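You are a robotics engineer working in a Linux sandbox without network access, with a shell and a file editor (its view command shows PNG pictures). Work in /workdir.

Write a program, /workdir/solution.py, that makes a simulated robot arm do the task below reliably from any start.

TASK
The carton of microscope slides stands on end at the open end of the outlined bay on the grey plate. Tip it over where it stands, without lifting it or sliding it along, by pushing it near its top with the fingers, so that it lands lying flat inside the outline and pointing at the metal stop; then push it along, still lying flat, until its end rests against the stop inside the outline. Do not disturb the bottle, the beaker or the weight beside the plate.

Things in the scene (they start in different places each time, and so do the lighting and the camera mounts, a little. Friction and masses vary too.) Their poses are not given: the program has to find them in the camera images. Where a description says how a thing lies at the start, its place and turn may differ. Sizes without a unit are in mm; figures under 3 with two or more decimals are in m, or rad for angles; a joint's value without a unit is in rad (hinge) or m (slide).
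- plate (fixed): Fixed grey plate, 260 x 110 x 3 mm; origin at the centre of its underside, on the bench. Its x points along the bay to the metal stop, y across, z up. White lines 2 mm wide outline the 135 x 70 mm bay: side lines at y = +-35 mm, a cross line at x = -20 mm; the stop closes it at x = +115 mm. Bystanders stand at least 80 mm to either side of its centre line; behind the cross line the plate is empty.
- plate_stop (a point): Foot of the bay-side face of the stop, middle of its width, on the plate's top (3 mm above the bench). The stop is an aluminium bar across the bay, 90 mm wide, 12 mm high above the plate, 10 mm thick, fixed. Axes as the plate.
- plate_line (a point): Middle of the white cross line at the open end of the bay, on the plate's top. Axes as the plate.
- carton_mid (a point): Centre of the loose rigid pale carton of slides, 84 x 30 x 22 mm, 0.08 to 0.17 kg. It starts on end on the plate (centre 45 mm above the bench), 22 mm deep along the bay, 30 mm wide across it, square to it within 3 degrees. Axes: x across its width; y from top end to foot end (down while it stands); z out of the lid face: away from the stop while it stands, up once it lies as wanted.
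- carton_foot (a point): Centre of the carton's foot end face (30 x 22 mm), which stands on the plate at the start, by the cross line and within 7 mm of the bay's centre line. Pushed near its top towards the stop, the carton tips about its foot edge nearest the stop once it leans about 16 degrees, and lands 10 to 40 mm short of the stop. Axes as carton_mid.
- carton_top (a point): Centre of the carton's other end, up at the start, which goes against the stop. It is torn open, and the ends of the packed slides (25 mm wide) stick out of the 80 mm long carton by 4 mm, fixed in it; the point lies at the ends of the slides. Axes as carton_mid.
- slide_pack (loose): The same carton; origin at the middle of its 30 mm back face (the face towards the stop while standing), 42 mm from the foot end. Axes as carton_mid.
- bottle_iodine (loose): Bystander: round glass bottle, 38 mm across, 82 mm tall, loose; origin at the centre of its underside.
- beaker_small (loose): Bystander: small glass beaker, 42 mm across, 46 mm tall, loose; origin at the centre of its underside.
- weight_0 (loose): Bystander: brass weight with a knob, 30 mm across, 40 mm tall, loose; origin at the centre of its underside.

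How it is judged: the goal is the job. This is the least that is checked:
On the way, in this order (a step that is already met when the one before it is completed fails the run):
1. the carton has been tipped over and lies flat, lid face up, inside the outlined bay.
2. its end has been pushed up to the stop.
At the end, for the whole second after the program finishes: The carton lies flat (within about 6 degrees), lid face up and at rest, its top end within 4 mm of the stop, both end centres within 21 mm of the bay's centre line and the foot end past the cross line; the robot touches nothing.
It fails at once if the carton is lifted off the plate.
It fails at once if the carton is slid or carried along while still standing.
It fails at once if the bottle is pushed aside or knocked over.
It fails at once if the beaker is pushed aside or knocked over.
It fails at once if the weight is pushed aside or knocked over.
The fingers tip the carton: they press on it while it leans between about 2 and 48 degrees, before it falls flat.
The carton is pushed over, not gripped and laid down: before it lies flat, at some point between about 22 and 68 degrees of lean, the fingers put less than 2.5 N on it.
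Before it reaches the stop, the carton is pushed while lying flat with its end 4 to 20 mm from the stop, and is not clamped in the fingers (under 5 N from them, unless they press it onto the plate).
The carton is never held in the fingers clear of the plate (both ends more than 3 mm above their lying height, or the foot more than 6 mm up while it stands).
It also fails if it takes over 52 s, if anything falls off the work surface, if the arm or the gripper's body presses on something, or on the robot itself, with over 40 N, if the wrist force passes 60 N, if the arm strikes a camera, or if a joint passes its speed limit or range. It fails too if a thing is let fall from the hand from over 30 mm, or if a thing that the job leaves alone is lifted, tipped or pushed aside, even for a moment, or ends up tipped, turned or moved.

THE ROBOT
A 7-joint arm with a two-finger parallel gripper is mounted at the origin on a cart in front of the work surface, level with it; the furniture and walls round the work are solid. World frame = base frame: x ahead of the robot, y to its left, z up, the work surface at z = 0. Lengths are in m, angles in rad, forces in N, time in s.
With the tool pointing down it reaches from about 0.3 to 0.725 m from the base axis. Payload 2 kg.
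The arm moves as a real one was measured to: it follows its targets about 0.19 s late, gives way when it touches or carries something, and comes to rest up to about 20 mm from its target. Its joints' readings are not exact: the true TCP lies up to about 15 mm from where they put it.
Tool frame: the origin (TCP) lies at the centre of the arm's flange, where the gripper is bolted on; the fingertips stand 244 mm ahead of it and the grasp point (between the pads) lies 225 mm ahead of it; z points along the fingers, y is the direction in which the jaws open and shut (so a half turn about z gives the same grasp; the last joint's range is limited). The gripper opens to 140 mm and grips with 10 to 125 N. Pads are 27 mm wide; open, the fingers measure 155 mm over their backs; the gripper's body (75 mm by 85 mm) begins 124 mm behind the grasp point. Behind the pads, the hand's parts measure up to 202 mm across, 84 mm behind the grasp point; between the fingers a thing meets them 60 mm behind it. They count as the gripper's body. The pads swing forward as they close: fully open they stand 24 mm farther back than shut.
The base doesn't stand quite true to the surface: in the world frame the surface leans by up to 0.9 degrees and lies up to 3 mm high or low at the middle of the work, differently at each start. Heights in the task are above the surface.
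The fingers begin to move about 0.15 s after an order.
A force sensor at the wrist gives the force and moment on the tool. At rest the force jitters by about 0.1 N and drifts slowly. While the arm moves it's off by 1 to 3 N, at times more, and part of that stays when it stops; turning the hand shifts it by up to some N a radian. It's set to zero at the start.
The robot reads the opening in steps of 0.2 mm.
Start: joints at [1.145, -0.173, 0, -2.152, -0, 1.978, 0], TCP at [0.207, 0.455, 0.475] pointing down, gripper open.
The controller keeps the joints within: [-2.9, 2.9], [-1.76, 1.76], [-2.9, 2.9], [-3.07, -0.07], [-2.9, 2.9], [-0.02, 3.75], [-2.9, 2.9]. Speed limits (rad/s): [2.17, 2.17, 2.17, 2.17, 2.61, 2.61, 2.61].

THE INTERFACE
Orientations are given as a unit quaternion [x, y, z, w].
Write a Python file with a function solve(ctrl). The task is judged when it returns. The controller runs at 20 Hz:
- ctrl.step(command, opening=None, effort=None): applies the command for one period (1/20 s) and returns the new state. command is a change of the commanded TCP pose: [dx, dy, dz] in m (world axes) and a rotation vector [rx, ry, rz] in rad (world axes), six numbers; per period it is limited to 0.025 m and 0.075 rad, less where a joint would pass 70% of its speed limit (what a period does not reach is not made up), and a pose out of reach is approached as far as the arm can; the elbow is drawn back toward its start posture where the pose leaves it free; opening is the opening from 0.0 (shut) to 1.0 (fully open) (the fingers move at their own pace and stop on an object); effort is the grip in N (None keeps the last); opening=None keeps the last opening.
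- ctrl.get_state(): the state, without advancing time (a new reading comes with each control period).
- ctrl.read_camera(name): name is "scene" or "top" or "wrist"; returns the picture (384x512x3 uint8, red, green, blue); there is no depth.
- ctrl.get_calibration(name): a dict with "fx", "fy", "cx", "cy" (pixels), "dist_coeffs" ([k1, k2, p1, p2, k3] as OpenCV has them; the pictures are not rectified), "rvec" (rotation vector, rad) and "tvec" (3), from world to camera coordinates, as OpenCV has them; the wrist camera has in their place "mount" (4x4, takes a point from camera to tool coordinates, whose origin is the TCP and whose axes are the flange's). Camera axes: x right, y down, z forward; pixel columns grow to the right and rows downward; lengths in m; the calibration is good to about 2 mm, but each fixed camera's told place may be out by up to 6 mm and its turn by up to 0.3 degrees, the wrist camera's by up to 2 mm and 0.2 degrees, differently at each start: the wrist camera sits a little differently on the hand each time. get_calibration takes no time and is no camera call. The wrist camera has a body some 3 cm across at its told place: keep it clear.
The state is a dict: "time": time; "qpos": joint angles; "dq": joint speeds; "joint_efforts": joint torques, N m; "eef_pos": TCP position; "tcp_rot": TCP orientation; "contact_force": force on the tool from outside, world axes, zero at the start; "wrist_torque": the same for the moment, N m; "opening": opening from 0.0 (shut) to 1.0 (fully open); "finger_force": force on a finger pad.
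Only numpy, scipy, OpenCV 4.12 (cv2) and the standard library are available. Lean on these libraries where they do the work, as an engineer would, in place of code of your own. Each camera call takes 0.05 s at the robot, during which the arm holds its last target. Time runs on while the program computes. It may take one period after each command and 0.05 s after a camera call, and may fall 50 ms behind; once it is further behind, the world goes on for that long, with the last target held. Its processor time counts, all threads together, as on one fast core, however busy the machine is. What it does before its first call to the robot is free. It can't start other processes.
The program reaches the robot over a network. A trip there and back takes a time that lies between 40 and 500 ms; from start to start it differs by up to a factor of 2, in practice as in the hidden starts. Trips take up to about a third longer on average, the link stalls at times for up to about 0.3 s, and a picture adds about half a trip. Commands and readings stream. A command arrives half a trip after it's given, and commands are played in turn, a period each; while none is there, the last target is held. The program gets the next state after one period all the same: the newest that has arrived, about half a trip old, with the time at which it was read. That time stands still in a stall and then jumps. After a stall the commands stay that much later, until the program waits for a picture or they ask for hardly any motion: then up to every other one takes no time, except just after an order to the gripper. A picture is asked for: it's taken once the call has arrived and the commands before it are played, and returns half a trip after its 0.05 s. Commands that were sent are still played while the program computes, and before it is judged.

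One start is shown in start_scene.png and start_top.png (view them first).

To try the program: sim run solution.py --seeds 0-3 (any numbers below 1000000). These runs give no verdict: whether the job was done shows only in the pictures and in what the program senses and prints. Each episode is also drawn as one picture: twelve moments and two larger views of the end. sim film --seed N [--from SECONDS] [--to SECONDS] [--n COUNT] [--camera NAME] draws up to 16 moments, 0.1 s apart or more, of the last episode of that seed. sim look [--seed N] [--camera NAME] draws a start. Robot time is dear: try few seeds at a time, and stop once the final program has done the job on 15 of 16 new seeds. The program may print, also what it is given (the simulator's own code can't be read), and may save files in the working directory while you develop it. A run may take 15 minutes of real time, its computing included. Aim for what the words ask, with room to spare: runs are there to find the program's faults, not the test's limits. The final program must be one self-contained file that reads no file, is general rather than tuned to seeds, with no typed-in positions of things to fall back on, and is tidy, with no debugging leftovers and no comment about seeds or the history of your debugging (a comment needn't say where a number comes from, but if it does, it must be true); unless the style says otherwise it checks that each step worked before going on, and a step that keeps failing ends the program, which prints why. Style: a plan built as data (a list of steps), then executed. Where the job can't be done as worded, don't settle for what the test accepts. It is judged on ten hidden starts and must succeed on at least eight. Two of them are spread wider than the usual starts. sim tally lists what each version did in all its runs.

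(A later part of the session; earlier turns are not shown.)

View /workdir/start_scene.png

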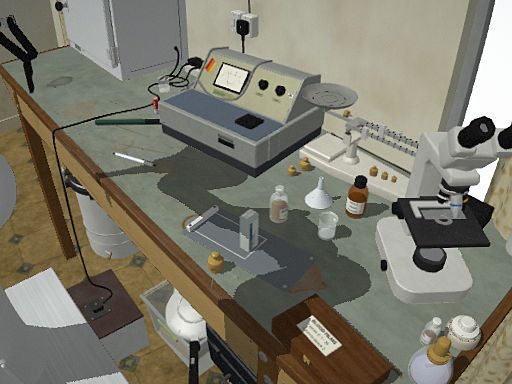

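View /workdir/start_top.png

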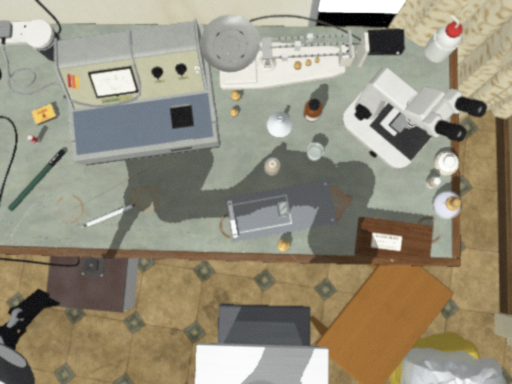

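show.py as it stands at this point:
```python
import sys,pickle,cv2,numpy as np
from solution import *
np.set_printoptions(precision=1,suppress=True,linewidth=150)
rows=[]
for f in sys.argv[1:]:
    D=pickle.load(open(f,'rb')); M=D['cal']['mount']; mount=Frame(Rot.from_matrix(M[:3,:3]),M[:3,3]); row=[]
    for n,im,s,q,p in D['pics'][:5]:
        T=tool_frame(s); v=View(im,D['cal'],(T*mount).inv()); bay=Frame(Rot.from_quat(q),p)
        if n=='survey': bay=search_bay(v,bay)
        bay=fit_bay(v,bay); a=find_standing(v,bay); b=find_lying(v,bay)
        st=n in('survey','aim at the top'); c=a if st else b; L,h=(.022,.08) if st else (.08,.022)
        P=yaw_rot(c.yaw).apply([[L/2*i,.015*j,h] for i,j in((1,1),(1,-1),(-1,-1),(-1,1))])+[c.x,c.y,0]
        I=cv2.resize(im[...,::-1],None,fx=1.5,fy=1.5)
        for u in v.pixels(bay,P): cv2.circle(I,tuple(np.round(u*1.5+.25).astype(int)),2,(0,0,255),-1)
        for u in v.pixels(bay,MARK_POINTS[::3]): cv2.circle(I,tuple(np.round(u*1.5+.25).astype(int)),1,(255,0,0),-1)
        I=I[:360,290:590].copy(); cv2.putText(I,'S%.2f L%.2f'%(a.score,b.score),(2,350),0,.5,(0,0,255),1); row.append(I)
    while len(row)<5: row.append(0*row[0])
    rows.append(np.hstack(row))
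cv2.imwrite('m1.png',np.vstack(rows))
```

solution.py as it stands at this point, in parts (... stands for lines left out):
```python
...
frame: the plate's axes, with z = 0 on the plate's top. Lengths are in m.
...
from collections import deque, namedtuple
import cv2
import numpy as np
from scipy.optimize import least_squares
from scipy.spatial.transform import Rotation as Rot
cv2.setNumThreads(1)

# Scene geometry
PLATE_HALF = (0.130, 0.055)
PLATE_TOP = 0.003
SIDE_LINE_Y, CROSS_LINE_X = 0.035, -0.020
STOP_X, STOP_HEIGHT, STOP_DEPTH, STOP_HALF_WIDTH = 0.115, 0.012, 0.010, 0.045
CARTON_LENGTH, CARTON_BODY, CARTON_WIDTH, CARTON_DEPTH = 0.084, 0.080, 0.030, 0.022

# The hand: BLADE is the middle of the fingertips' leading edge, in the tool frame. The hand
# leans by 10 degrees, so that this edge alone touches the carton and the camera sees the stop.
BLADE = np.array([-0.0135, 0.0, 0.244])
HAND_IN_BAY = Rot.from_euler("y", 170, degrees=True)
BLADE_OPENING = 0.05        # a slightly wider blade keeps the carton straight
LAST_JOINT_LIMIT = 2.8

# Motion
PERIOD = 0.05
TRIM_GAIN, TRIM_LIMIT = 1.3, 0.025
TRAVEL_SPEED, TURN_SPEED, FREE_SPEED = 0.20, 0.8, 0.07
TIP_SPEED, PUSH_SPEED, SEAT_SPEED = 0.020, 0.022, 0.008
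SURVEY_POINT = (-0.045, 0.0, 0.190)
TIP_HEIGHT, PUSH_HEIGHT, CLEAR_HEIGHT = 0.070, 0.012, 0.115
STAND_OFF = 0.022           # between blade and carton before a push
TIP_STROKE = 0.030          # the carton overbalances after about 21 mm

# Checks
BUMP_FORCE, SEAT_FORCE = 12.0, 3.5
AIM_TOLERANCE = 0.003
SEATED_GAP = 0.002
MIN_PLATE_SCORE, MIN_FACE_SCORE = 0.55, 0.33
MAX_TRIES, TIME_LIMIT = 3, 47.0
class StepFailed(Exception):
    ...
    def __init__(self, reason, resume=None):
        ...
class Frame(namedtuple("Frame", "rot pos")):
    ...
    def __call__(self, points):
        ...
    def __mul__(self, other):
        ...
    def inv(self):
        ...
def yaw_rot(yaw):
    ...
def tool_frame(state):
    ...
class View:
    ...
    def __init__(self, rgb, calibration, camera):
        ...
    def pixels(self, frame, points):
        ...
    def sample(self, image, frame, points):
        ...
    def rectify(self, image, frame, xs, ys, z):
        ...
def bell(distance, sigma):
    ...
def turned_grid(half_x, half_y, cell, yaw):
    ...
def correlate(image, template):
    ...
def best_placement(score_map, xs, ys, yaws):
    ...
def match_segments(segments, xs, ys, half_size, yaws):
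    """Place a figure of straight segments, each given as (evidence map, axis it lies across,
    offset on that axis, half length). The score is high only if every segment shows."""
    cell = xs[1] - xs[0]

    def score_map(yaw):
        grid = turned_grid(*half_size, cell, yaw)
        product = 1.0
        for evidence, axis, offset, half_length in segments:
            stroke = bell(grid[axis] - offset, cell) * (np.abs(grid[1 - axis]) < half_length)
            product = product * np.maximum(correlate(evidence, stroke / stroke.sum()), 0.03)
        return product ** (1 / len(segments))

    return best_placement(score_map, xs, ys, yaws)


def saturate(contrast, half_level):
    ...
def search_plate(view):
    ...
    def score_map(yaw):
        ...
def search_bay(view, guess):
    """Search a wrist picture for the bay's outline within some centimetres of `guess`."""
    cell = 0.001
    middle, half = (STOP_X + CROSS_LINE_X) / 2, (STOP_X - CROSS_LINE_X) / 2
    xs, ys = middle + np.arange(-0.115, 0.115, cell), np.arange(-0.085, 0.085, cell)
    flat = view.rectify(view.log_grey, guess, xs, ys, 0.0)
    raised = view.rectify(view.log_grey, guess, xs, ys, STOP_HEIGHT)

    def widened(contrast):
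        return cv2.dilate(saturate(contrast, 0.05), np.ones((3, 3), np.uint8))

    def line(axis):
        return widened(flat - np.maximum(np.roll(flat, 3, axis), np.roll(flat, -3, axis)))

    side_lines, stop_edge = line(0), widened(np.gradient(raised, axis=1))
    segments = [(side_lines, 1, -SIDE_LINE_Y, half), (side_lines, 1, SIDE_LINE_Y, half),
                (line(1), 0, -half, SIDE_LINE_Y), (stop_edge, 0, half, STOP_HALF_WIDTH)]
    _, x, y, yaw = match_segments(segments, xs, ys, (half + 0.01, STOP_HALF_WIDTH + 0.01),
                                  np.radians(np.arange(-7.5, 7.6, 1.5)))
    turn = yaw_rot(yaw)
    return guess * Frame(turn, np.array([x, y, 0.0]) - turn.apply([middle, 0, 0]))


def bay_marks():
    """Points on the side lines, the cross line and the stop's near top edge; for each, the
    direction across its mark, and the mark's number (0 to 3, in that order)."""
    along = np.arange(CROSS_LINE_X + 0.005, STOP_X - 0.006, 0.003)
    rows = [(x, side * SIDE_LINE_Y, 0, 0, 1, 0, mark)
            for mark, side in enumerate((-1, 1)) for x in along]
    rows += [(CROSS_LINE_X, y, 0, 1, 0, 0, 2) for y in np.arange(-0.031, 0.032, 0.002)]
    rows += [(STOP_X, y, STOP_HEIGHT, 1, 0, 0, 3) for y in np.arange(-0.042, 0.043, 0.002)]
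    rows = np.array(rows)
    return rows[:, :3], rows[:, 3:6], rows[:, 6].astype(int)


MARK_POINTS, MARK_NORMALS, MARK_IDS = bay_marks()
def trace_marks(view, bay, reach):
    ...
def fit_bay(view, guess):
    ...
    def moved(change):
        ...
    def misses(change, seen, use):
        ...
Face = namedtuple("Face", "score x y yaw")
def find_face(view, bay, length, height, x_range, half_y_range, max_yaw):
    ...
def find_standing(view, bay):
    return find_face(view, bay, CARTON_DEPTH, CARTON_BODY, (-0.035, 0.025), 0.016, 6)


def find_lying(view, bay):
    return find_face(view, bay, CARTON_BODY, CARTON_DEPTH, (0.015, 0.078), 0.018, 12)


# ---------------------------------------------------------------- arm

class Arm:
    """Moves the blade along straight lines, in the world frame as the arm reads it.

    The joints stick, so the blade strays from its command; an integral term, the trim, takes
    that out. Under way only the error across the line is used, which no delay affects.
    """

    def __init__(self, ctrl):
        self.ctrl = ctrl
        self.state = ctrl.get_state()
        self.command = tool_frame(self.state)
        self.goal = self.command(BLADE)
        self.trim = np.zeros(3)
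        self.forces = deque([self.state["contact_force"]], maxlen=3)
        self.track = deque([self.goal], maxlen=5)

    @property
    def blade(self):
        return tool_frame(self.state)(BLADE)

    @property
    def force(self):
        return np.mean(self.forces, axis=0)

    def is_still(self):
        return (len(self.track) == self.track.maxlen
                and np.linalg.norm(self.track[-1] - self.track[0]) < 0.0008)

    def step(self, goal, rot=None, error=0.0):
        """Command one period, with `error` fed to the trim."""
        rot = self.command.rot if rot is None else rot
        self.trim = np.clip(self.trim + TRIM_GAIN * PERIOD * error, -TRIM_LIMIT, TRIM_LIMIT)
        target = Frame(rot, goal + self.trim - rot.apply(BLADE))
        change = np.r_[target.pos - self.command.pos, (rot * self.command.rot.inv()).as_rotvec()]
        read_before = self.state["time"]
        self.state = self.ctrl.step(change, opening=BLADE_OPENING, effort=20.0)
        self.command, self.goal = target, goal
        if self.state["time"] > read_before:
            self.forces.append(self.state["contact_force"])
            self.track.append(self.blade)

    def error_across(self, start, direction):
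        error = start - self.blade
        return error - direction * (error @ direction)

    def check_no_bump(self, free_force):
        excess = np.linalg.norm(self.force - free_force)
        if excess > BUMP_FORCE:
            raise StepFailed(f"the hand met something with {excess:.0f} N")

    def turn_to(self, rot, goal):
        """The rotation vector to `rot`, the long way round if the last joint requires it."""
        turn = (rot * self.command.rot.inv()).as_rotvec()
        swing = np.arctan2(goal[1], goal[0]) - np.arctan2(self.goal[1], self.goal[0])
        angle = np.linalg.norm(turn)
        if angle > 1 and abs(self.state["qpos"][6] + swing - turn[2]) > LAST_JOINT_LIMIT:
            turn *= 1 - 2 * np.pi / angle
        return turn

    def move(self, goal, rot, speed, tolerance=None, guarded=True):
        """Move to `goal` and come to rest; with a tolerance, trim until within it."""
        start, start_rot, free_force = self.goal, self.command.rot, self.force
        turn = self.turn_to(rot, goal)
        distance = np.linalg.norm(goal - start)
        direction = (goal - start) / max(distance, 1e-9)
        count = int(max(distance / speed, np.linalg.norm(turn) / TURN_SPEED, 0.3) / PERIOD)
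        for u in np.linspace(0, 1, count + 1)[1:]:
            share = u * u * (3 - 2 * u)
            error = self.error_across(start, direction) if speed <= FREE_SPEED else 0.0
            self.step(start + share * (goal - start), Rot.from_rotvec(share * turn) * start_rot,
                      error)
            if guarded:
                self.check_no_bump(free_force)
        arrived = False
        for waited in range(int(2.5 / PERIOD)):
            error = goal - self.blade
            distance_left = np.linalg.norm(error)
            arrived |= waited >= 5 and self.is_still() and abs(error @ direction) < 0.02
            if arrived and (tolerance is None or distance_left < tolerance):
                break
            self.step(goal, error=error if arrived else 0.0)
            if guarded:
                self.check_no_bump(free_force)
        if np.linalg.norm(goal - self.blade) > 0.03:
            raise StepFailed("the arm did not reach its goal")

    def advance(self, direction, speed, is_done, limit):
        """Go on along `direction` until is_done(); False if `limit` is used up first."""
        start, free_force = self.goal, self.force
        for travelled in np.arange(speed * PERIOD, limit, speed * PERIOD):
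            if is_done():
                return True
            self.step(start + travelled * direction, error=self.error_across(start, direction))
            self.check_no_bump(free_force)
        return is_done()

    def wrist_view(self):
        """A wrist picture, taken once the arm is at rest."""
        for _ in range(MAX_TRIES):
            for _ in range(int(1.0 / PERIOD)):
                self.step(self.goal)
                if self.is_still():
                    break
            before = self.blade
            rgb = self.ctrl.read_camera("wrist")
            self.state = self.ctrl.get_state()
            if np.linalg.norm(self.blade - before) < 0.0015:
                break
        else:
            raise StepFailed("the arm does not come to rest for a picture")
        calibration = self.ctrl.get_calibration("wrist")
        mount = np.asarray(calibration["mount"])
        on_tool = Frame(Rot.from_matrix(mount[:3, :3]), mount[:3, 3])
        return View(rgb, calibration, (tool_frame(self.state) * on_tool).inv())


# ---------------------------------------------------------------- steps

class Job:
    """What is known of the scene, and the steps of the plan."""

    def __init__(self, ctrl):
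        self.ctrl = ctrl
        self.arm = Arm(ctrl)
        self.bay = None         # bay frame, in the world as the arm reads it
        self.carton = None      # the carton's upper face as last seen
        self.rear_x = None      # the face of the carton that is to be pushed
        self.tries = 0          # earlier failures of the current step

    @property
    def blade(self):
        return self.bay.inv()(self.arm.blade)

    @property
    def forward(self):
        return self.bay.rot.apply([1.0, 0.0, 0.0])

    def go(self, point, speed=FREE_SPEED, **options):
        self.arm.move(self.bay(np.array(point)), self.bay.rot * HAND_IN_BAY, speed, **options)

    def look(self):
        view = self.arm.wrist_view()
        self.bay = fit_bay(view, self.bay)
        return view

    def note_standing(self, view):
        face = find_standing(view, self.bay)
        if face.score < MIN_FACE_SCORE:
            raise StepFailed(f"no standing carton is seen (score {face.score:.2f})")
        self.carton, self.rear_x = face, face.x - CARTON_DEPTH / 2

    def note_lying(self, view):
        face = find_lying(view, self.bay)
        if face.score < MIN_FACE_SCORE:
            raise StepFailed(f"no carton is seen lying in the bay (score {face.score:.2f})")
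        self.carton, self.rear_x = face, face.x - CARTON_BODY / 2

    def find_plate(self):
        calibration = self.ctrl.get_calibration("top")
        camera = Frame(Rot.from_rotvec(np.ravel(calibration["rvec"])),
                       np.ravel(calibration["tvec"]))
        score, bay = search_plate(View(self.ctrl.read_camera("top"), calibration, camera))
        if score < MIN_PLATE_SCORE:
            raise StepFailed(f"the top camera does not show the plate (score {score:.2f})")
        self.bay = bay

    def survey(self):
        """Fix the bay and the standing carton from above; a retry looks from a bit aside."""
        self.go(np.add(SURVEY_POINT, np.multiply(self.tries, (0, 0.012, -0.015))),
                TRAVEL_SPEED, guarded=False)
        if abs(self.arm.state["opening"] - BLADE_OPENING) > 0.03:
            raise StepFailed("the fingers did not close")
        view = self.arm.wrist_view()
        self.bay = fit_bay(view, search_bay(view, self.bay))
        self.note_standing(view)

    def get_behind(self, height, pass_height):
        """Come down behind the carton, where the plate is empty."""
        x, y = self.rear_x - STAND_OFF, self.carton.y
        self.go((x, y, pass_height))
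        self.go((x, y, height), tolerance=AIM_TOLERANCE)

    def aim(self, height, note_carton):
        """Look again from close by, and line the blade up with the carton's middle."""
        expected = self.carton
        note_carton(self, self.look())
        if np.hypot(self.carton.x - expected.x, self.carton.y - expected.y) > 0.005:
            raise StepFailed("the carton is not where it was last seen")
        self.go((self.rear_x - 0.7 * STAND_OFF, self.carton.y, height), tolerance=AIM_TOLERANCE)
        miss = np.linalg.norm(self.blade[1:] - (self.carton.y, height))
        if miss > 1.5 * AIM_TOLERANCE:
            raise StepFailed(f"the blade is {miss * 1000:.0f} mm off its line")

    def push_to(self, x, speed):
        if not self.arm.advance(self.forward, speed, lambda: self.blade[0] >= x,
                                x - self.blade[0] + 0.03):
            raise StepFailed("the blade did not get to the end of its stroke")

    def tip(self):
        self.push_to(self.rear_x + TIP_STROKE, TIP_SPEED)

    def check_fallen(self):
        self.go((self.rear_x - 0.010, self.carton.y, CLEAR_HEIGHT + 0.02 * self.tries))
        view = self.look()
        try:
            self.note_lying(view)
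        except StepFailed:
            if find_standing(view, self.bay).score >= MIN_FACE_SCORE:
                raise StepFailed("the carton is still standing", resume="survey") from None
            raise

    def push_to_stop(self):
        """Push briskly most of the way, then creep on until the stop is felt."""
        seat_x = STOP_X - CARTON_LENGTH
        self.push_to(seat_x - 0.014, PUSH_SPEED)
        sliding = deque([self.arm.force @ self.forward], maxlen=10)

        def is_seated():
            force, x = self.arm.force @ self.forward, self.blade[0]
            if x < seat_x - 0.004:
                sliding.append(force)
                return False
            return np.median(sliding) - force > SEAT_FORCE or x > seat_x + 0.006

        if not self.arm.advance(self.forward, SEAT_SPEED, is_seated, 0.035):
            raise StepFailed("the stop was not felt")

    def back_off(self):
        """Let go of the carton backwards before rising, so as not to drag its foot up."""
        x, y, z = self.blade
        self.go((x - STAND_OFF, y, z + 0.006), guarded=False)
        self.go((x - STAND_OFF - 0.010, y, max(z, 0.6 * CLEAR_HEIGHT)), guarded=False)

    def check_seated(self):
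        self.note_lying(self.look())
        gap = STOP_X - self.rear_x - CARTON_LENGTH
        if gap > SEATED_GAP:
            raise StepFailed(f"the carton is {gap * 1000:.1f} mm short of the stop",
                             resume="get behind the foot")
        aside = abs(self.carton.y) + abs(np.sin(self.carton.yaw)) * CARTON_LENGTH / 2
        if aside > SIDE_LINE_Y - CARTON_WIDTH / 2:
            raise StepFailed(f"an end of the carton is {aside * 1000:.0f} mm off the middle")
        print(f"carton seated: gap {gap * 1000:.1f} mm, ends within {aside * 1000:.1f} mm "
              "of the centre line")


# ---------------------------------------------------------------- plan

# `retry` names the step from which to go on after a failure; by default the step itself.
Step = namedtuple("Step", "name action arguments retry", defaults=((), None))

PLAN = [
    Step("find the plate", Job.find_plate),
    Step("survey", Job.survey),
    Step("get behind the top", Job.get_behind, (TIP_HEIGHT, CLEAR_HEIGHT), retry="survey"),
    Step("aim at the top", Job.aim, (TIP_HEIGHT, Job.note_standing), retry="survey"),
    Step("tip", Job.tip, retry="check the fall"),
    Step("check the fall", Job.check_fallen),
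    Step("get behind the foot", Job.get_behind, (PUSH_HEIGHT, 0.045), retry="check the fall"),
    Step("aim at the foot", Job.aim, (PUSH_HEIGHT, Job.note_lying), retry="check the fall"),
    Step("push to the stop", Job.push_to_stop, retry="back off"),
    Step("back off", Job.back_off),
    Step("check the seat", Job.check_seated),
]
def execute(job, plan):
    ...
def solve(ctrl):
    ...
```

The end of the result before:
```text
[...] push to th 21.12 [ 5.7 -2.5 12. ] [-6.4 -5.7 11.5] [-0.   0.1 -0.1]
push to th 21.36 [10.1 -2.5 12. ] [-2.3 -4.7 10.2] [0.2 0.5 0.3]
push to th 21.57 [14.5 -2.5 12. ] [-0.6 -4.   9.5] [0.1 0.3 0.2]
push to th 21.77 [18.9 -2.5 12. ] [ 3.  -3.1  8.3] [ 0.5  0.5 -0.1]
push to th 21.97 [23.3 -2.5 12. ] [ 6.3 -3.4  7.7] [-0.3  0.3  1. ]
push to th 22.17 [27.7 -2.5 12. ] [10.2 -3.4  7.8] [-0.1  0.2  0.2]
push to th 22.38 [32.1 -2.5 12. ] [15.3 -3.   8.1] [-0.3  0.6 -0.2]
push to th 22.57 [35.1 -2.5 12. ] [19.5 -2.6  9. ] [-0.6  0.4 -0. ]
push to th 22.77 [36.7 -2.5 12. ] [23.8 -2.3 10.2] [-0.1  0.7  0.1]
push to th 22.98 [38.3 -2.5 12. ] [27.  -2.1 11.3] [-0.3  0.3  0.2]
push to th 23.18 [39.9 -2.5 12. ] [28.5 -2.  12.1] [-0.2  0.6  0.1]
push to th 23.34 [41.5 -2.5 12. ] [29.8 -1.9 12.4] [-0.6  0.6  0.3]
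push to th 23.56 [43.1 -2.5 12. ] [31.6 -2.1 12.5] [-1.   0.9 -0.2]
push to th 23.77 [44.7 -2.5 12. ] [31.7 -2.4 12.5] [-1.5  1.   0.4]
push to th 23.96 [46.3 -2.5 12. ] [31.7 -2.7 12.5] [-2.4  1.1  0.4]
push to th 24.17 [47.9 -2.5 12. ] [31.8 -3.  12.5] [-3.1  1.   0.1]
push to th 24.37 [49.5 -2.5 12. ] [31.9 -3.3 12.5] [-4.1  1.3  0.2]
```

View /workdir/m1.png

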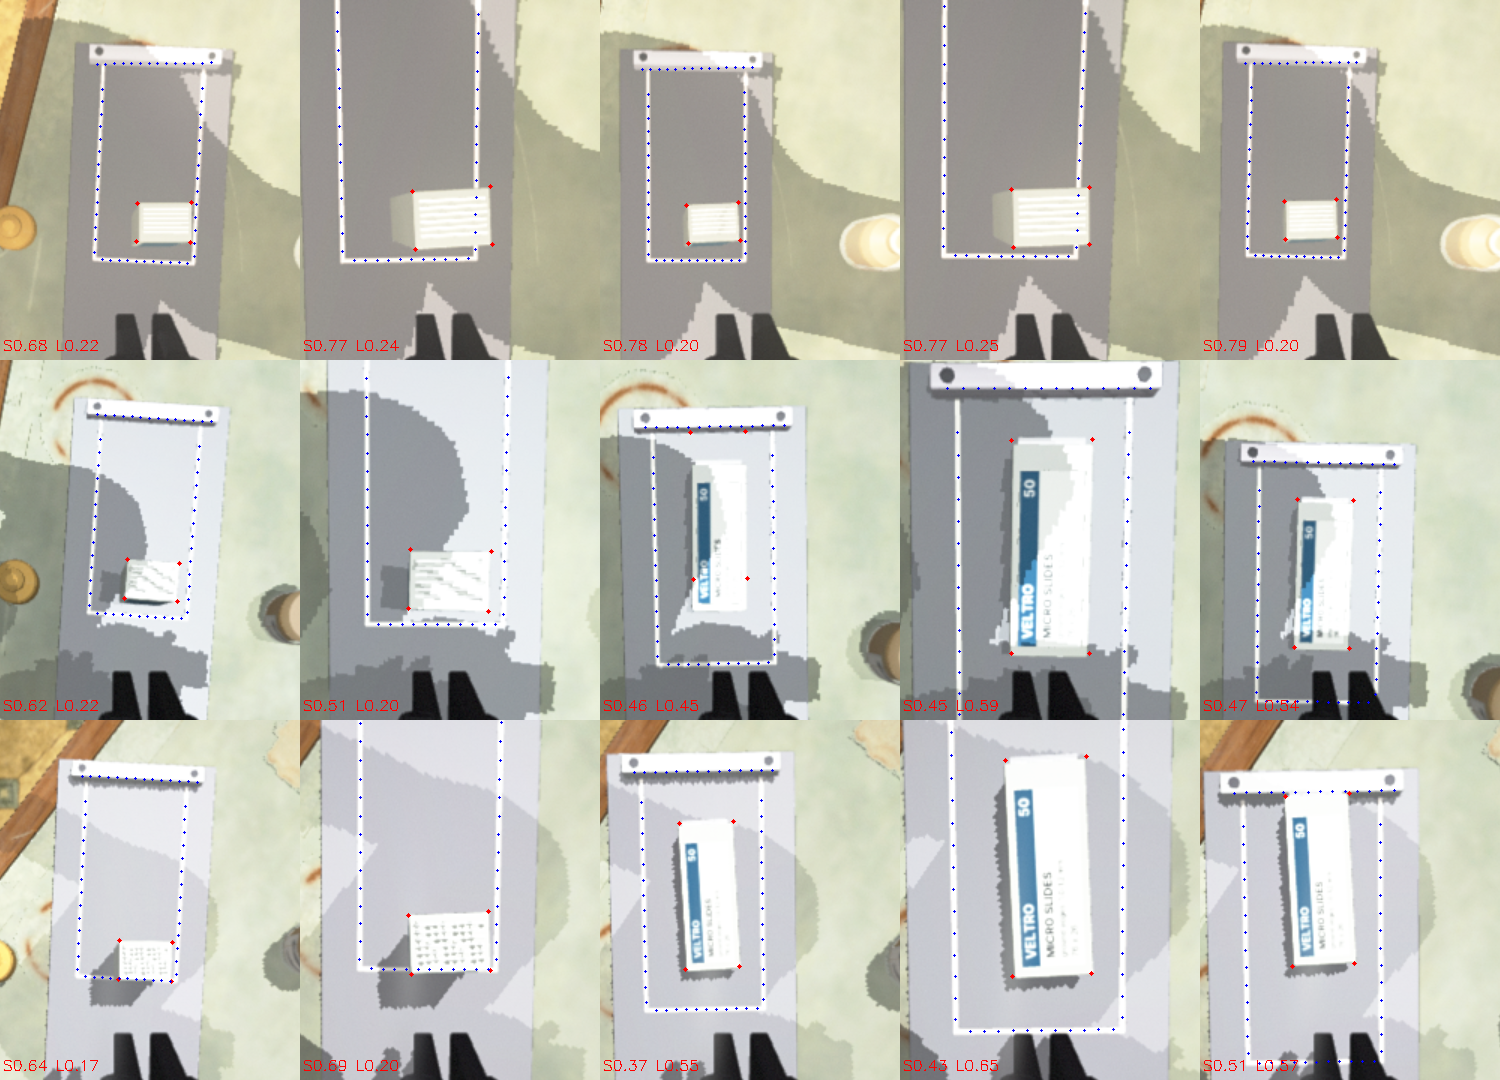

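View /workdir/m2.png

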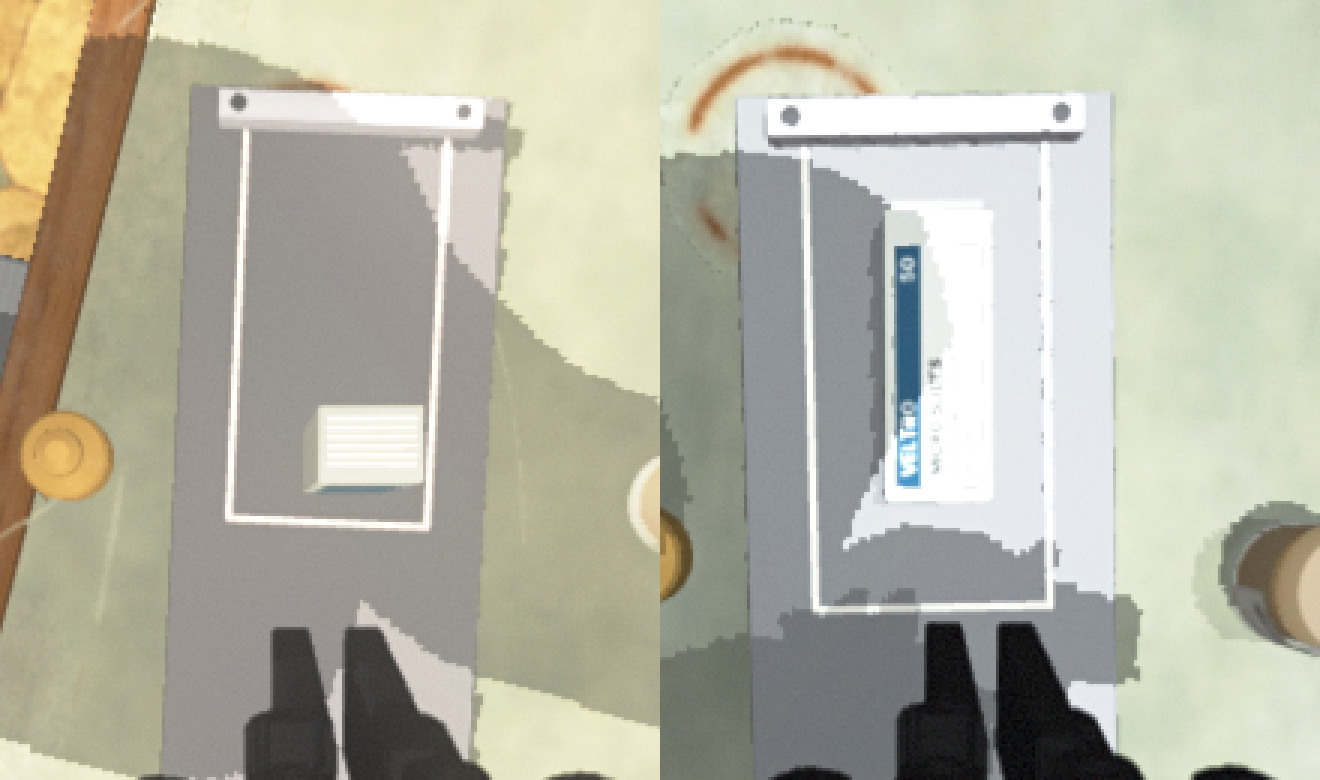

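```bash
cd /workdir; cat > band.py <<'E'
import glob,pickle,cv2,numpy as np
from solution import *
out=[]
for f in sorted(glob.glob('d/r_*')):
    D=pickle.load(open(f,'rb')); M=D['cal']['mount']; mount=Frame(Rot.from_matrix(M[:3,:3]),M[:3,3])
    for n,im,s,q,p in D['pics']:
        if n!='aim at the foot': continue
        T=tool_frame(s); v=View(im,D['cal'],(T*mount).inv()); bay=fit_bay(v,Frame(Rot.from_quat(q),p)); c=find_lying(v,bay)
        F=bay*Frame(yaw_rot(c.yaw),np.array([c.x,c.y,0])); xs=np.arange(-.05,.05,.0002); ys=np.arange(-.02,.02,.0002)
        R=v.rectify(v.log_rgb,F,xs,ys,.022); b=R[...,2]-R[...,0]; m=b>.35
        cx=np.where(m.sum(0)>4)[0]; cy=np.where(m.sum(1)>60)[0]; print(f,np.round([xs[cx[0]],xs[cx[-1]],ys[cy[0]],ys[cy[-1]]],4),np.percentile(b[m],[10,50,90]),np.median(b))
        out.append(np.hstack([np.exp(R[...,::-1])-10,np.dstack([np.clip(b*255,0,255)]*3)]))
cv2.imwrite('m1.png',np.vstack(out))
E
python3 band.py
```

View /workdir/m1.png

```text
d/r_477_100_126.pkl [-0.0364  0.0288  0.0048  0.0116] [0.4227603  0.60521555 0.70069609] 0.016649961
d/r_480_-27_66.pkl [-0.0364  0.029   0.005   0.0118] [0.452706   0.77990007 0.81172509] 0.020141602
d/r_487_45_99.pkl [-0.0366  0.0288  0.0054  0.0122] [0.46264362 0.82369328 0.87392902] 0.022684336
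d/r_495_-32_99.pkl [-0.037   0.0286  0.005   0.012 ] [0.46555271 0.78625345 0.86977224] 0.031723738
d/r_495_-32_99.pkl [-0.0364  0.029   0.005   0.0118] [0.45127058 0.77966976 0.83977842] 0.03046155
d/r_507_-9_53.pkl [-0.036   0.029   0.0048  0.0112] [0.39349036 0.4664309  0.56431899] 0.010523319
[ WARN:0@1.893] global loadsave.cpp:1063 imwrite_ Unsupported depth image for selected encoder is fallbacked to CV_8U.
```

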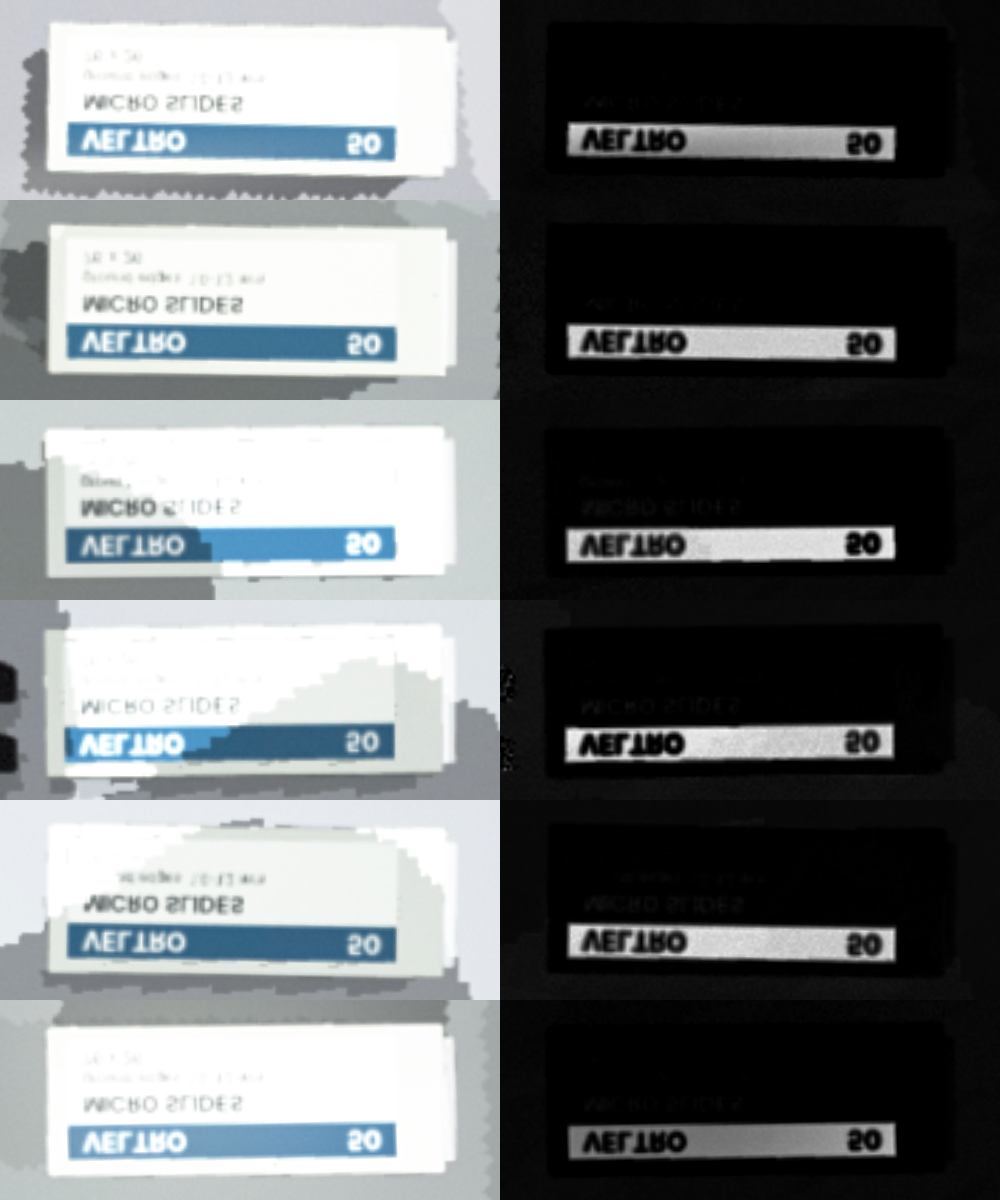

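```bash
cd /workdir; python3 - <<'E'
s=open('solution.py').read()
def rep(a,b):
    global s
    assert s.count(a)==1,a
    s=s.replace(a,b)
rep("0.084, 0.080, 0.030, 0.022\n","0.084, 0.080, 0.030, 0.022\nLID_BAND = ((-0.0364, 0.0289), (0.0050, 0.0118))    # blue band: x and y span from the lid's middle\n")
rep("offset on that axis, half length).","offset on that axis, span on the other).")
rep('''for evidence, axis, offset, half_length in segments:
            stroke = bell(grid[axis] - offset, cell) * (np.abs(grid[1 - axis]) < half_length)''','''for evidence, axis, offset, (low, high) in segments:
            along = grid[1 - axis]
            stroke = bell(grid[axis] - offset, cell) * ((along > low) & (along < high))''')
rep('''    segments = [(side_lines, 1, -SIDE_LINE_Y, half), (side_lines, 1, SIDE_LINE_Y, half),
                (line(1), 0, -half, SIDE_LINE_Y), (stop_edge, 0, half, STOP_HALF_WIDTH)]
''','''    segments = [(side_lines, 1, -SIDE_LINE_Y, (-half, half)),
                (side_lines, 1, SIDE_LINE_Y, (-half, half)),
                (line(1), 0, -half, (-SIDE_LINE_Y, SIDE_LINE_Y)),
                (stop_edge, 0, half, (-STOP_HALF_WIDTH, STOP_HALF_WIDTH))]
''')
a=s.index('def bay_marks'); b=s.index('# ---------------------------------------------------------------- arm')
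s=s[:a]+'''def outline_samples():
    """Points on the white lines; for each, the direction across its line and the line's
    number (0 and 1 for the side lines, 2 for the cross line)."""
    along = np.arange(CROSS_LINE_X + 0.004, STOP_X - 0.008, 0.002)
    rows = [(x, side * SIDE_LINE_Y, 0, 0, 1, 0, number)
            for number, side in enumerate((-1, 1)) for x in along]
    rows += [(CROSS_LINE_X, y, 0, 1, 0, 0, 2) for y in np.arange(-0.032, 0.0321, 0.001)]
    rows = np.array(rows)
    return rows[:, :3], rows[:, 3:6], rows[:, 6].astype(int)


LINE_POINTS, LINE_NORMALS, LINE_NUMBERS = outline_samples()


def trace_lines(view, bay, reach):
    """Look across the outline, `reach` to either side, for the middle of a bright line.
    Returns the points found, and which of them are clear."""
    cell, wing = 0.0002, 11
    half = round(reach / cell) + wing
    offsets = np.arange(-half, half + 1) * cell
    profile = view.sample(view.log_grey, bay,
                          LINE_POINTS[:, None] + offsets[:, None] * LINE_NORMALS[:, None])
    profile = cv2.GaussianBlur(np.exp(profile), (21, 1), 3.0)
    mid, before, after = profile[:, wing:-wing], profile[:, :-2 * wing], profile[:, 2 * wing:]
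    response = (mid - np.maximum(before, after)) / (mid + 50)
    peak = response.argmax(axis=1)
    found = LINE_POINTS + offsets[wing + peak, None] * LINE_NORMALS
    uv = view.pixels(bay, found)
    inside = np.all((uv > 4) & (uv < np.array(view.log_grey.shape[::-1]) - 5), axis=1)
    clear = (response.max(axis=1) > 0.015) & (peak > 0) & (peak < response.shape[1] - 1)
    return found, clear & inside


def fit_bay(view, guess):
    """Refine the bay frame so that its white lines lie on those in a wrist picture."""
    eye = view.camera.inv().pos
    spread = np.array([0.02, 0.02, 0.05, 0.02, 0.02, 0.01])     # of the guess: turn, shift
    change = np.zeros(6)

    def moved(change):
        return guess * Frame(Rot.from_rotvec(change[:3]), change[3:])

    def misses(change, seen, use):
        """Distance from each line to where the ray through its sighting meets the plate."""
        to_bay = moved(change).inv()
        origin = to_bay(eye)
        rays = to_bay(seen[use]) - origin
        hits = origin - rays * (origin[2] / rays[:, 2:])
        return np.sum((hits - LINE_POINTS[use]) * LINE_NORMALS[use], axis=1)

    def residuals(change, seen, use, noise):
        """Cauchy loss on the sightings, squared loss on the departure from the guess."""
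        scaled = misses(change, seen, use) / noise
        return np.r_[np.sign(scaled) * np.sqrt(np.log1p(scaled ** 2)), change / spread]

    for reach, noise in ((0.007, 0.0012), (0.003, 0.0006), (0.0015, 0.0004)):
        found, use = trace_lines(view, moved(change), reach)
        if use.sum() < 40:
            raise StepFailed("the bay's outline is not in the wrist picture")
        seen = moved(change)(found)
        change = least_squares(residuals, change, x_scale=spread, max_nfev=20,
                               args=(seen, use, noise)).x
    agreeing = LINE_NUMBERS[use][np.abs(misses(change, seen, use)) < 0.0006]
    counts = np.bincount(agreeing, minlength=3)
    if counts.min() < 15 or moved(change).rot.as_matrix()[2, 2] < np.cos(np.radians(5)):
        raise StepFailed(f"the bay's outline fits badly (points per line: {counts})")
    return moved(change)


Face = namedtuple("Face", "score x y yaw")


def rectangle_edges(image, spans, half_level):
    """Segments for a rectangle with the given x and y spans that stands out in `image`.
    An edge that is darker inside, as a shadow can make it, counts by half."""
    segments = []
    for axis in (0, 1):
        slope = np.gradient(image, axis=1 - axis)
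        for offset, inward in zip(spans[axis], (slope, -slope)):
            evidence = saturate(inward, half_level) + 0.5 * saturate(-inward, half_level)
            segments.append((evidence, axis, offset, spans[1 - axis]))
    return segments


def find_face(view, bay, length, height, x_range, max_yaw, band=None):
    """Find the carton's upper face: a pale level rectangle, `length` long, at `height`, with
    its middle in `x_range`, and with a blue `band` on it if one is given."""
    cell, half_width = 0.0005, CARTON_WIDTH / 2
    xs = np.arange(x_range[0] - length / 2, x_range[1] + length / 2, cell)
    ys = np.arange(-SIDE_LINE_Y, SIDE_LINE_Y, cell)
    flat = cv2.GaussianBlur(view.rectify(view.log_rgb, bay, xs, ys, height), (0, 0), 1.0)
    spans = ((-length / 2, length / 2), (-half_width, half_width))
    segments = rectangle_edges(flat.mean(axis=2), spans, 0.02)
    if band:
        segments += rectangle_edges(flat[..., 2] - flat[..., 0], band, 0.04)
    yaws = np.radians(np.arange(-max_yaw, max_yaw + 0.1, 1.5))
    return Face(*match_segments(segments, xs, ys, (length / 2 + 0.005, half_width + 0.010), yaws))


def find_standing(view, bay):
    return find_face(view, bay, CARTON_DEPTH, CARTON_BODY, (-0.035, 0.025), 6)


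def find_lying(view, bay):
    return find_face(view, bay, CARTON_BODY, CARTON_DEPTH, (0.015, 0.078), 12, LID_BAND)


'''+s[b:]
rep("TRIM_GAIN, TRIM_LIMIT = 1.3,","TRIM_GAIN, TRIM_LIMIT = 1.6,")
rep("0.070, 0.012, 0.115","0.070, 0.0135, 0.115")
open('solution.py','w').write(s)
E
cat > replay.py <<'E'
import glob,pickle,cv2,numpy as np,sys,time
from solution import *
np.set_printoptions(precision=1,suppress=True,linewidth=170)
for f in sys.argv[1:] or sorted(glob.glob('d/r_*')):
    D=pickle.load(open(f,'rb')); M=D['cal']['mount']; mount=Frame(Rot.from_matrix(M[:3,:3]),M[:3,3]); print(f)
    q,p=D['pics'][0][3:]; bay=b0=Frame(Rot.from_quat(q),p)
    for n,im,s,q,p in D['pics']:
        T=tool_frame(s); v=View(im,D['cal'],(T*mount).inv())
        try:
            if n=='survey': bay=search_bay(v,bay)
            bay=fit_bay(v,bay)
        except StepFailed as e: print(n,e); continue
        _,u=trace_lines(v,bay,.0008); d=b0.inv()*bay
        a=find_standing(v,bay); t=time.time(); b=find_lying(v,bay); c=a if n in('survey','aim at the top') else b
        print('  %-16s'%n,d.pos*1e3,np.degrees(d.rot.as_rotvec()),np.bincount(LINE_NUMBERS[u]),'S%.2f L%.2f'%(a.score,b.score),np.array([c.x*1e3,c.y*1e3,np.degrees(c.yaw)]),'%.2f'%(time.time()-t))
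E
python3 replay.py
```

```text
d/r_472_-22_102.pkl
  survey           [-7.6 -6.6  7.2] [-0.1  0.6 -1.2] [62 62 65] S0.75 L0.10 [ 2.5 -4.5  3. ] 0.41
  aim at the top   [-4.  -8.2  8.4] [-0.2  0.5 -0.9] [47 60 65] S0.77 L0.11 [ 2.5 -4.5  3. ] 0.38
  survey           [-7.6 -6.3  7.7] [-0.2  0.8 -1.2] [62 62 65] S0.79 L0.10 [ 2. -5.  3.] 0.38
  aim at the top   [-4.2 -8.3  8.5] [-0.2  0.9 -0.9] [47 59 65] S0.77 L0.12 [ 2.  -4.5  3. ] 0.37
  survey           [-7.6 -6.6  7.7] [-0.2  1.  -1.2] [62 62 65] S0.80 L0.10 [ 2. -5.  3.] 0.39
  aim at the top   [-4.3 -8.3  8.6] [-0.2  1.  -1. ] [47 60 65] S0.77 L0.11 [ 2.  -4.5  3. ] 0.39
d/r_477_100_126.pkl
  survey           [-11.   -1.3   3.6] [ 0.   0.7 -1.4] [62 62 26] S0.65 L0.09 [-9.  -5.   1.5] 0.38
  aim at the top   [-8.6 -2.5  3.9] [ 0.2  1.  -1.1] [58 58 26] S0.68 L0.10 [-9.5 -4.5  3. ] 0.37
  check the fall   [-9.6 -1.9  4.4] [ 0.1  1.5 -1.3] [62 62 65] S0.37 L0.63 [44.  -3.   1.5] 0.39
  aim at the foot  [-7.5 -2.8  4.6] [ 0.8  1.6 -1.1] [60 61 65] S0.52 L0.69 [43.5 -2.5  1.5] 0.41
  check the seat   [-8.4 -2.6  5.1] [ 0.5  1.8 -1.2] [62 62 40] S0.50 L0.62 [71.  -3.   1.5] 0.40
d/r_480_-27_66.pkl
  survey           [-17.   -8.9   8.9] [-0.1  0.3 -0.7] [62 62 55] S0.73 L0.12 [-8.5  4.5 -1.5] 0.38
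  aim at the top   [-14.7  -7.9   9.3] [-0.   0.5 -0.3] [59 60 35] S0.69 L0.10 [-9.5  4.5  0. ] 0.37
  check the fall   [-15.3  -8.1   9.6] [ 0.   0.4 -0.4] [62 62 65] S0.48 L0.71 [42.5  3.5 -1.5] 0.38
  aim at the foot  [-13.1  -7.6   9.1] [-0.4  0.3 -0.2] [59 60 65] S0.45 L0.76 [42.5  3.  -1.5] 0.36
  check the seat   [-13.4  -7.7   9.8] [ 0.4 -0.  -0.3] [62 62 35] S0.49 L0.72 [71.   2.5  1.5] 0.37
d/r_487_45_99.pkl
  survey           [-13.5  -0.6   9.4] [-0.   0.5 -2. ] [62 62 65] S0.56 L0.08 [-3.5  7.5 -1.5] 0.43
  aim at the top   [-11.   -1.2   9.5] [-0.1  0.7 -1.8] [60 60 65] S0.60 L0.08 [-4.   7.5 -1.5] 0.40
  check the fall   [-11.5  -0.7   9.7] [-0.2  0.4 -1.8] [62 62 65] S0.44 L0.62 [48.  6.  0.] 0.38
  aim at the foot  [-9.3 -0.8  9.2] [-0.5  0.6 -1.6] [61 62 51] S0.46 L0.70 [47.5  6.   0. ] 0.36
  check the seat   [-9.9 -0.6  9.4] [-0.5  0.2 -1.7] [62 62 36] S0.47 L0.62 [71.   5.5  1.5] 0.38
d/r_495_-32_99.pkl
  survey           [-5.5 -4.1  2.7] [ 0.1  0.9 -2.3] [62 62 65] S0.62 L0.11 [-0.5 -1.   0. ] 0.37
  aim at the top   [-2.6 -5.2  3.6] [-0.2  1.3 -2. ] [62 62 65] S0.51 L0.11 [-1. -1.  0.] 0.39
  check the fall   [-3.3 -4.7  3.8] [-0.6  1.3 -2.1] [62 62 65] S0.46 L0.56 [52.  -2.  -1.5] 0.38
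  aim at the foot  [-0.9 -5.4  3.3] [ 0.1  1.1 -2. ] [62 62 28] S0.45 L0.68 [52.5 -1.5  0. ] 0.37
  check the fall   [-2.9 -4.8  3.9] [ 0.7  0.9 -2.1] [60 62 43] S0.47 L0.63 [52.5 -1.   0. ] 0.37
  aim at the foot  [-1.4 -5.3  3.5] [ 0.7  1.1 -1.9] [62 62 51] S0.46 L0.61 [52.  -1.5 -1.5] 0.37
  check the seat   [-2.1 -5.   4.2] [ 0.8  1.1 -2.1] [62 62 40] S0.47 L0.58 [71.   2.   1.5] 0.40
d/r_507_-9_53.pkl
  survey           [ -2.1 -10.2   6.8] [-0.1 -0.2 -2.1] [62 62 65] S0.67 L0.08 [ 0.   1.5 -1.5] 0.42
  aim at the top   [ 0.9 -8.8  6.7] [ 0.1 -0.6 -1.8] [62 62 65] S0.72 L0.09 [ 0.5  1.5 -1.5] 0.36
  check the fall   [ 0.3 -8.9  7.7] [-0.1 -1.1 -1.9] [62 62 43] S0.36 L0.67 [52.   0.5  1.5] 0.40
  aim at the foot  [ 2.3 -8.1  6.8] [-0.2 -1.  -1.7] [62 62 46] S0.44 L0.68 [52.   0.5  1.5] 0.40
  check the seat   [ 1.5 -8.2  7.2] [ 0.2 -1.4 -1.8] [62 62 31] S0.44 L0.64 [71.5  0.5  1.5] 0.38
```

```bash
cd /workdir; python3 - <<'E'
s=open('solution.py').read()
a='''    eye = view.camera.inv().pos
'''
s=s.replace(a,a+'''    guess = Frame(yaw_rot(guess.rot.as_euler("ZYX")[0]), guess.pos)     # expected to be level
''').replace("0.02, 0.02, 0.01])     # of the guess","0.02, 0.02, 0.01])             # of the guess")
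open('solution.py','w').write(s)
E
python3 replay.py | grep -c S0; sim run dev.py --seeds 111,120,115,134
```

```text
33
seed 111: ran (28.22 s, 2.48 s of it while the program computed)
  peaks (forces smoothed over 0.04 s; joint_speed as a share of its limit): {'wrist_N': 5.11, 'joint_speed': 0.25}
  printed:
      0.0 find the plate       blade [511.3 169.2 226.3] trim [0. 0. 0.] 
      5.2 survey               blade [-39.9  13.6 179.2] trim [0. 0. 0.] carton 0.75 2.5 -4.5 3.0
      8.0 get behind the top   blade [-30.1  -4.4  69. ] trim [ 2.4 -5.   1.1] carton 0.75 2.5 -4.5 3.0
      9.1 aim at the top       blade [-23.4  -6.6  69.3] trim [ 2.4 -5.1  1.5] carton 0.80 3.0 -4.5 3.0
     12.0 tip                  blade [22.5 -3.7 69.9] trim [ 2.4 -1.7  5.4] carton 0.80 3.0 -4.5 3.0
     13.8 check the fall       blade [-11.2  -8.4 113.9] trim [4.1 1.  7.4] carton 0.65 55.0 -2.5 3.0
     17.9 get behind the foot  blade [-6.6 -1.5 16.3] trim [ 1.7 -7.2 -0.3] carton 0.65 55.0 -2.5 3.0
     20.4 aim at the foot      blade [-0.8 -4.9 11.7] trim [ 2.5 -3.5  0.6] carton 0.68 55.0 -2.5 3.0
     23.9 push to the stop     blade [32.7 -3.  13.7] trim [ 2.5 -1.7  6.2] carton 0.68 55.0 -2.5 3.0
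     26.2 back off             blade [ 4.2 -6.8 70.4] trim [0.3 1.8 7.4] carton 0.68 55.0 -2.5 3.0
    carton seated: gap -0.5 mm, ends within 4.1 mm of the centre line
     26.5 check the seat       blade [ 5.  -6.6 69.9] trim [0.3 1.8 7.4] carton 0.57 71.5 -3.0 1.5
    None
    min z 9.5 qmax [1.1 0.4 0.4 2.4 0.2 2.5 1.1]
    tip [-24.   -6.7  66.6] [22.5 -3.4 70.8]
    push to the stop [-0.7 -4.6  9.5] [32.7 -2.  13.7]
    r_472_-22_102
seed 120: ran (27.14 s, 2.5 s of it while the program computed)
  peaks (forces smoothed over 0.04 s; joint_speed as a share of its limit): {'wrist_N': 5.04, 'joint_speed': 0.25}
  printed:
      0.0 find the plate       blade [515.2 216.4 226.3] trim [0. 0. 0.] 
      5.4 survey               blade [-44.4   9.8 182.9] trim [0. 0. 0.] carton 0.62 -0.5 -1.0 0.0
      8.1 get behind the top   blade [-33.   -0.6  68. ] trim [ 2.8 -4.8  0.5] carton 0.62 -0.5 -1.0 0.0
      9.3 aim at the top       blade [-27.   -3.3  68.2] trim [ 2.8 -4.1  1.9] carton 0.62 0.0 -1.0 0.0
     12.1 tip                  blade [19.4 -0.5 70. ] trim [ 2.8 -1.3  5.8] carton 0.62 0.0 -1.0 0.0
     13.9 check the fall       blade [-13.1  -5.2 113.2] trim [3.9 1.8 7. ] carton 0.58 52.5 -2.0 0.0
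     17.7 get behind the foot  blade [-9.4 -1.  16.1] trim [ 1.5 -6.6  0.7] carton 0.58 52.5 -2.0 0.0
     19.3 aim at the foot      blade [-3.5 -2.5 14.5] trim [ 1.5 -6.9  0.4] carton 0.57 52.0 -2.0 -1.5
     23.0 push to the stop     blade [31.9 -2.4 13.6] trim [ 1.5 -0.6  7.4] carton 0.57 52.0 -2.0 -1.5
     25.2 back off             blade [ 3.9 -6.  71.8] trim [0.5 1.9 8.8] carton 0.57 52.0 -2.0 -1.5
    carton seated: gap -0.5 mm, ends within 1.1 mm of the centre line
     25.4 check the seat       blade [ 4.9 -4.9 71.4] trim [0.6 2.  8.8] carton 0.58 71.5 0.0 1.5
    None
    min z 9.8 qmax [1.1 0.4 0.4 2.4 0.2 2.5 1.2]
    tip [-27.   -3.4  66.8] [19.4 -0.  70.6]
    push to the stop [-3.6 -4.3  9.8] [31.9 -1.9 14.5]
    r_495_-32_99
seed 115: ran (28.07 s, 2.55 s of it while the program computed)
  peaks (forces smoothed over 0.04 s; joint_speed as a share of its limit): {'wrist_N': 5.39, 'joint_speed': 0.25}
  printed:
      0.0 find the plate       blade [210.9 560.3 226.3] trim [0. 0. 0.] 
      6.4 survey               blade [-52.1  18.5 181.6] trim [0. 0. 0.] carton 0.72 -12.0 2.0 1.5
      9.2 get behind the top   blade [-44.9   2.2  67.8] trim [ 4.5 -3.8  0.8] carton 0.72 -12.0 2.0 1.5
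     10.2 aim at the top       blade [-38.2   4.4  69.1] trim [ 4.6 -3.8  1.6] carton 0.74 -11.5 2.0 3.0
     13.1 tip                  blade [ 7.8  1.3 70.1] trim [ 4.6 -8.5  1.8] carton 0.74 -11.5 2.0 3.0
     14.9 check the fall       blade [-19.5  -4.4 112.1] trim [ 6.1 -1.1  3.5] carton 0.71 40.0 3.0 1.5
     18.2 get behind the foot  blade [-23.7   5.   13.1] trim [ 6.6 -6.4  3.4] carton 0.71 40.0 3.0 1.5
     19.9 aim at the foot      blade [-16.2   4.   15.7] trim [ 6.6 -6.8  3.1] carton 0.75 39.5 3.0 1.5
     23.6 push to the stop     blade [30.6  2.6 13.7] trim [ 6.6 -6.6  0.1] carton 0.75 39.5 3.0 1.5
     26.1 back off             blade [ 3.5  2.2 63. ] trim [-2.   3.5 -0.3] carton 0.75 39.5 3.0 1.5
    carton seated: gap -0.0 mm, ends within 2.6 mm of the centre line
     26.3 check the seat       blade [ 3.9  2.2 62.7] trim [-2.   3.5 -0.3] carton 0.68 71.0 1.5 1.5
    None
    min z 11.8 qmax [1.1 0.5 0.3 2.5 0.3 2.6 1.9]
    tip [-38.7   1.3  69. ] [ 7.8  5.8 71.1]
    push to the stop [-16.2   2.2  13.5] [30.6  4.1 15.6]
    r_530_-57_53
seed 134: ran (27.87 s, 2.36 s of it while the program computed)
  peaks (forces smoothed over 0.04 s; joint_speed as a share of its limit): {'wrist_N': 4.89, 'joint_speed': 0.27}
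  printed:
      0.0 find the plate       blade [458.2 335.1 226.3] trim [0. 0. 0.] 
      5.4 survey               blade [-43.9  14.1 185.5] trim [0. 0. 0.] carton 0.77 6.0 1.0 0.0
      8.8 get behind the top   blade [-26.9   1.1  68.8] trim [ 2.3 -4.6  0.7] carton 0.77 6.0 1.0 0.0
      9.9 aim at the top       blade [-20.4   0.4  68.3] trim [ 2.2 -4.6  1.2] carton 0.78 5.5 1.0 0.0
     12.9 tip                  blade [24.9  1.1 70. ] trim [ 2.2 -1.   5.6] carton 0.78 5.5 1.0 0.0
     14.7 check the fall       blade [ -7.4  -0.1 114.4] trim [4.  2.2 7.6] carton 0.62 58.5 1.5 0.0
     18.5 get behind the foot  blade [-3.   2.  16.2] trim [ 2.9 -6.3  0.2] carton 0.62 58.5 1.5 0.0
     20.7 aim at the foot      blade [ 3.1 -2.  12. ] trim [ 2.8 -3.6  0.7] carton 0.59 58.5 0.5 0.0
     23.8 push to the stop     blade [31.2  0.5 13.5] trim [ 2.8 -0.9  6.7] carton 0.59 58.5 0.5 0.0
     25.9 back off             blade [ 2.4 -0.3 71.7] trim [-0.7  5.4  7.3] carton 0.59 58.5 0.5 0.0
    carton seated: gap -0.5 mm, ends within 3.6 mm of the centre line
     26.1 check the seat       blade [ 3.6  1.7 70.9] trim [-0.7  5.6  7.2] carton 0.56 71.5 2.5 1.5
    None
    min z 10.9 qmax [1.1 0.5 0.4 2.5 0.3 2.5 1.4]
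    tip [-20.9  -0.8  68.3] [24.9  1.3 70. ]
    push to the stop [ 3.1 -1.8 10.9] [31.2  0.6 13.6]
    r_460_-62_81
seed 111 drawn, picture: /workdir/pics/film_14_111.png
seed 115 drawn, picture: /workdir/pics/film_14_115.png
seed 120 drawn, picture: /workdir/pics/film_14_120.png
seed 134 drawn, picture: /workdir/pics/film_14_134.png
4 run
```

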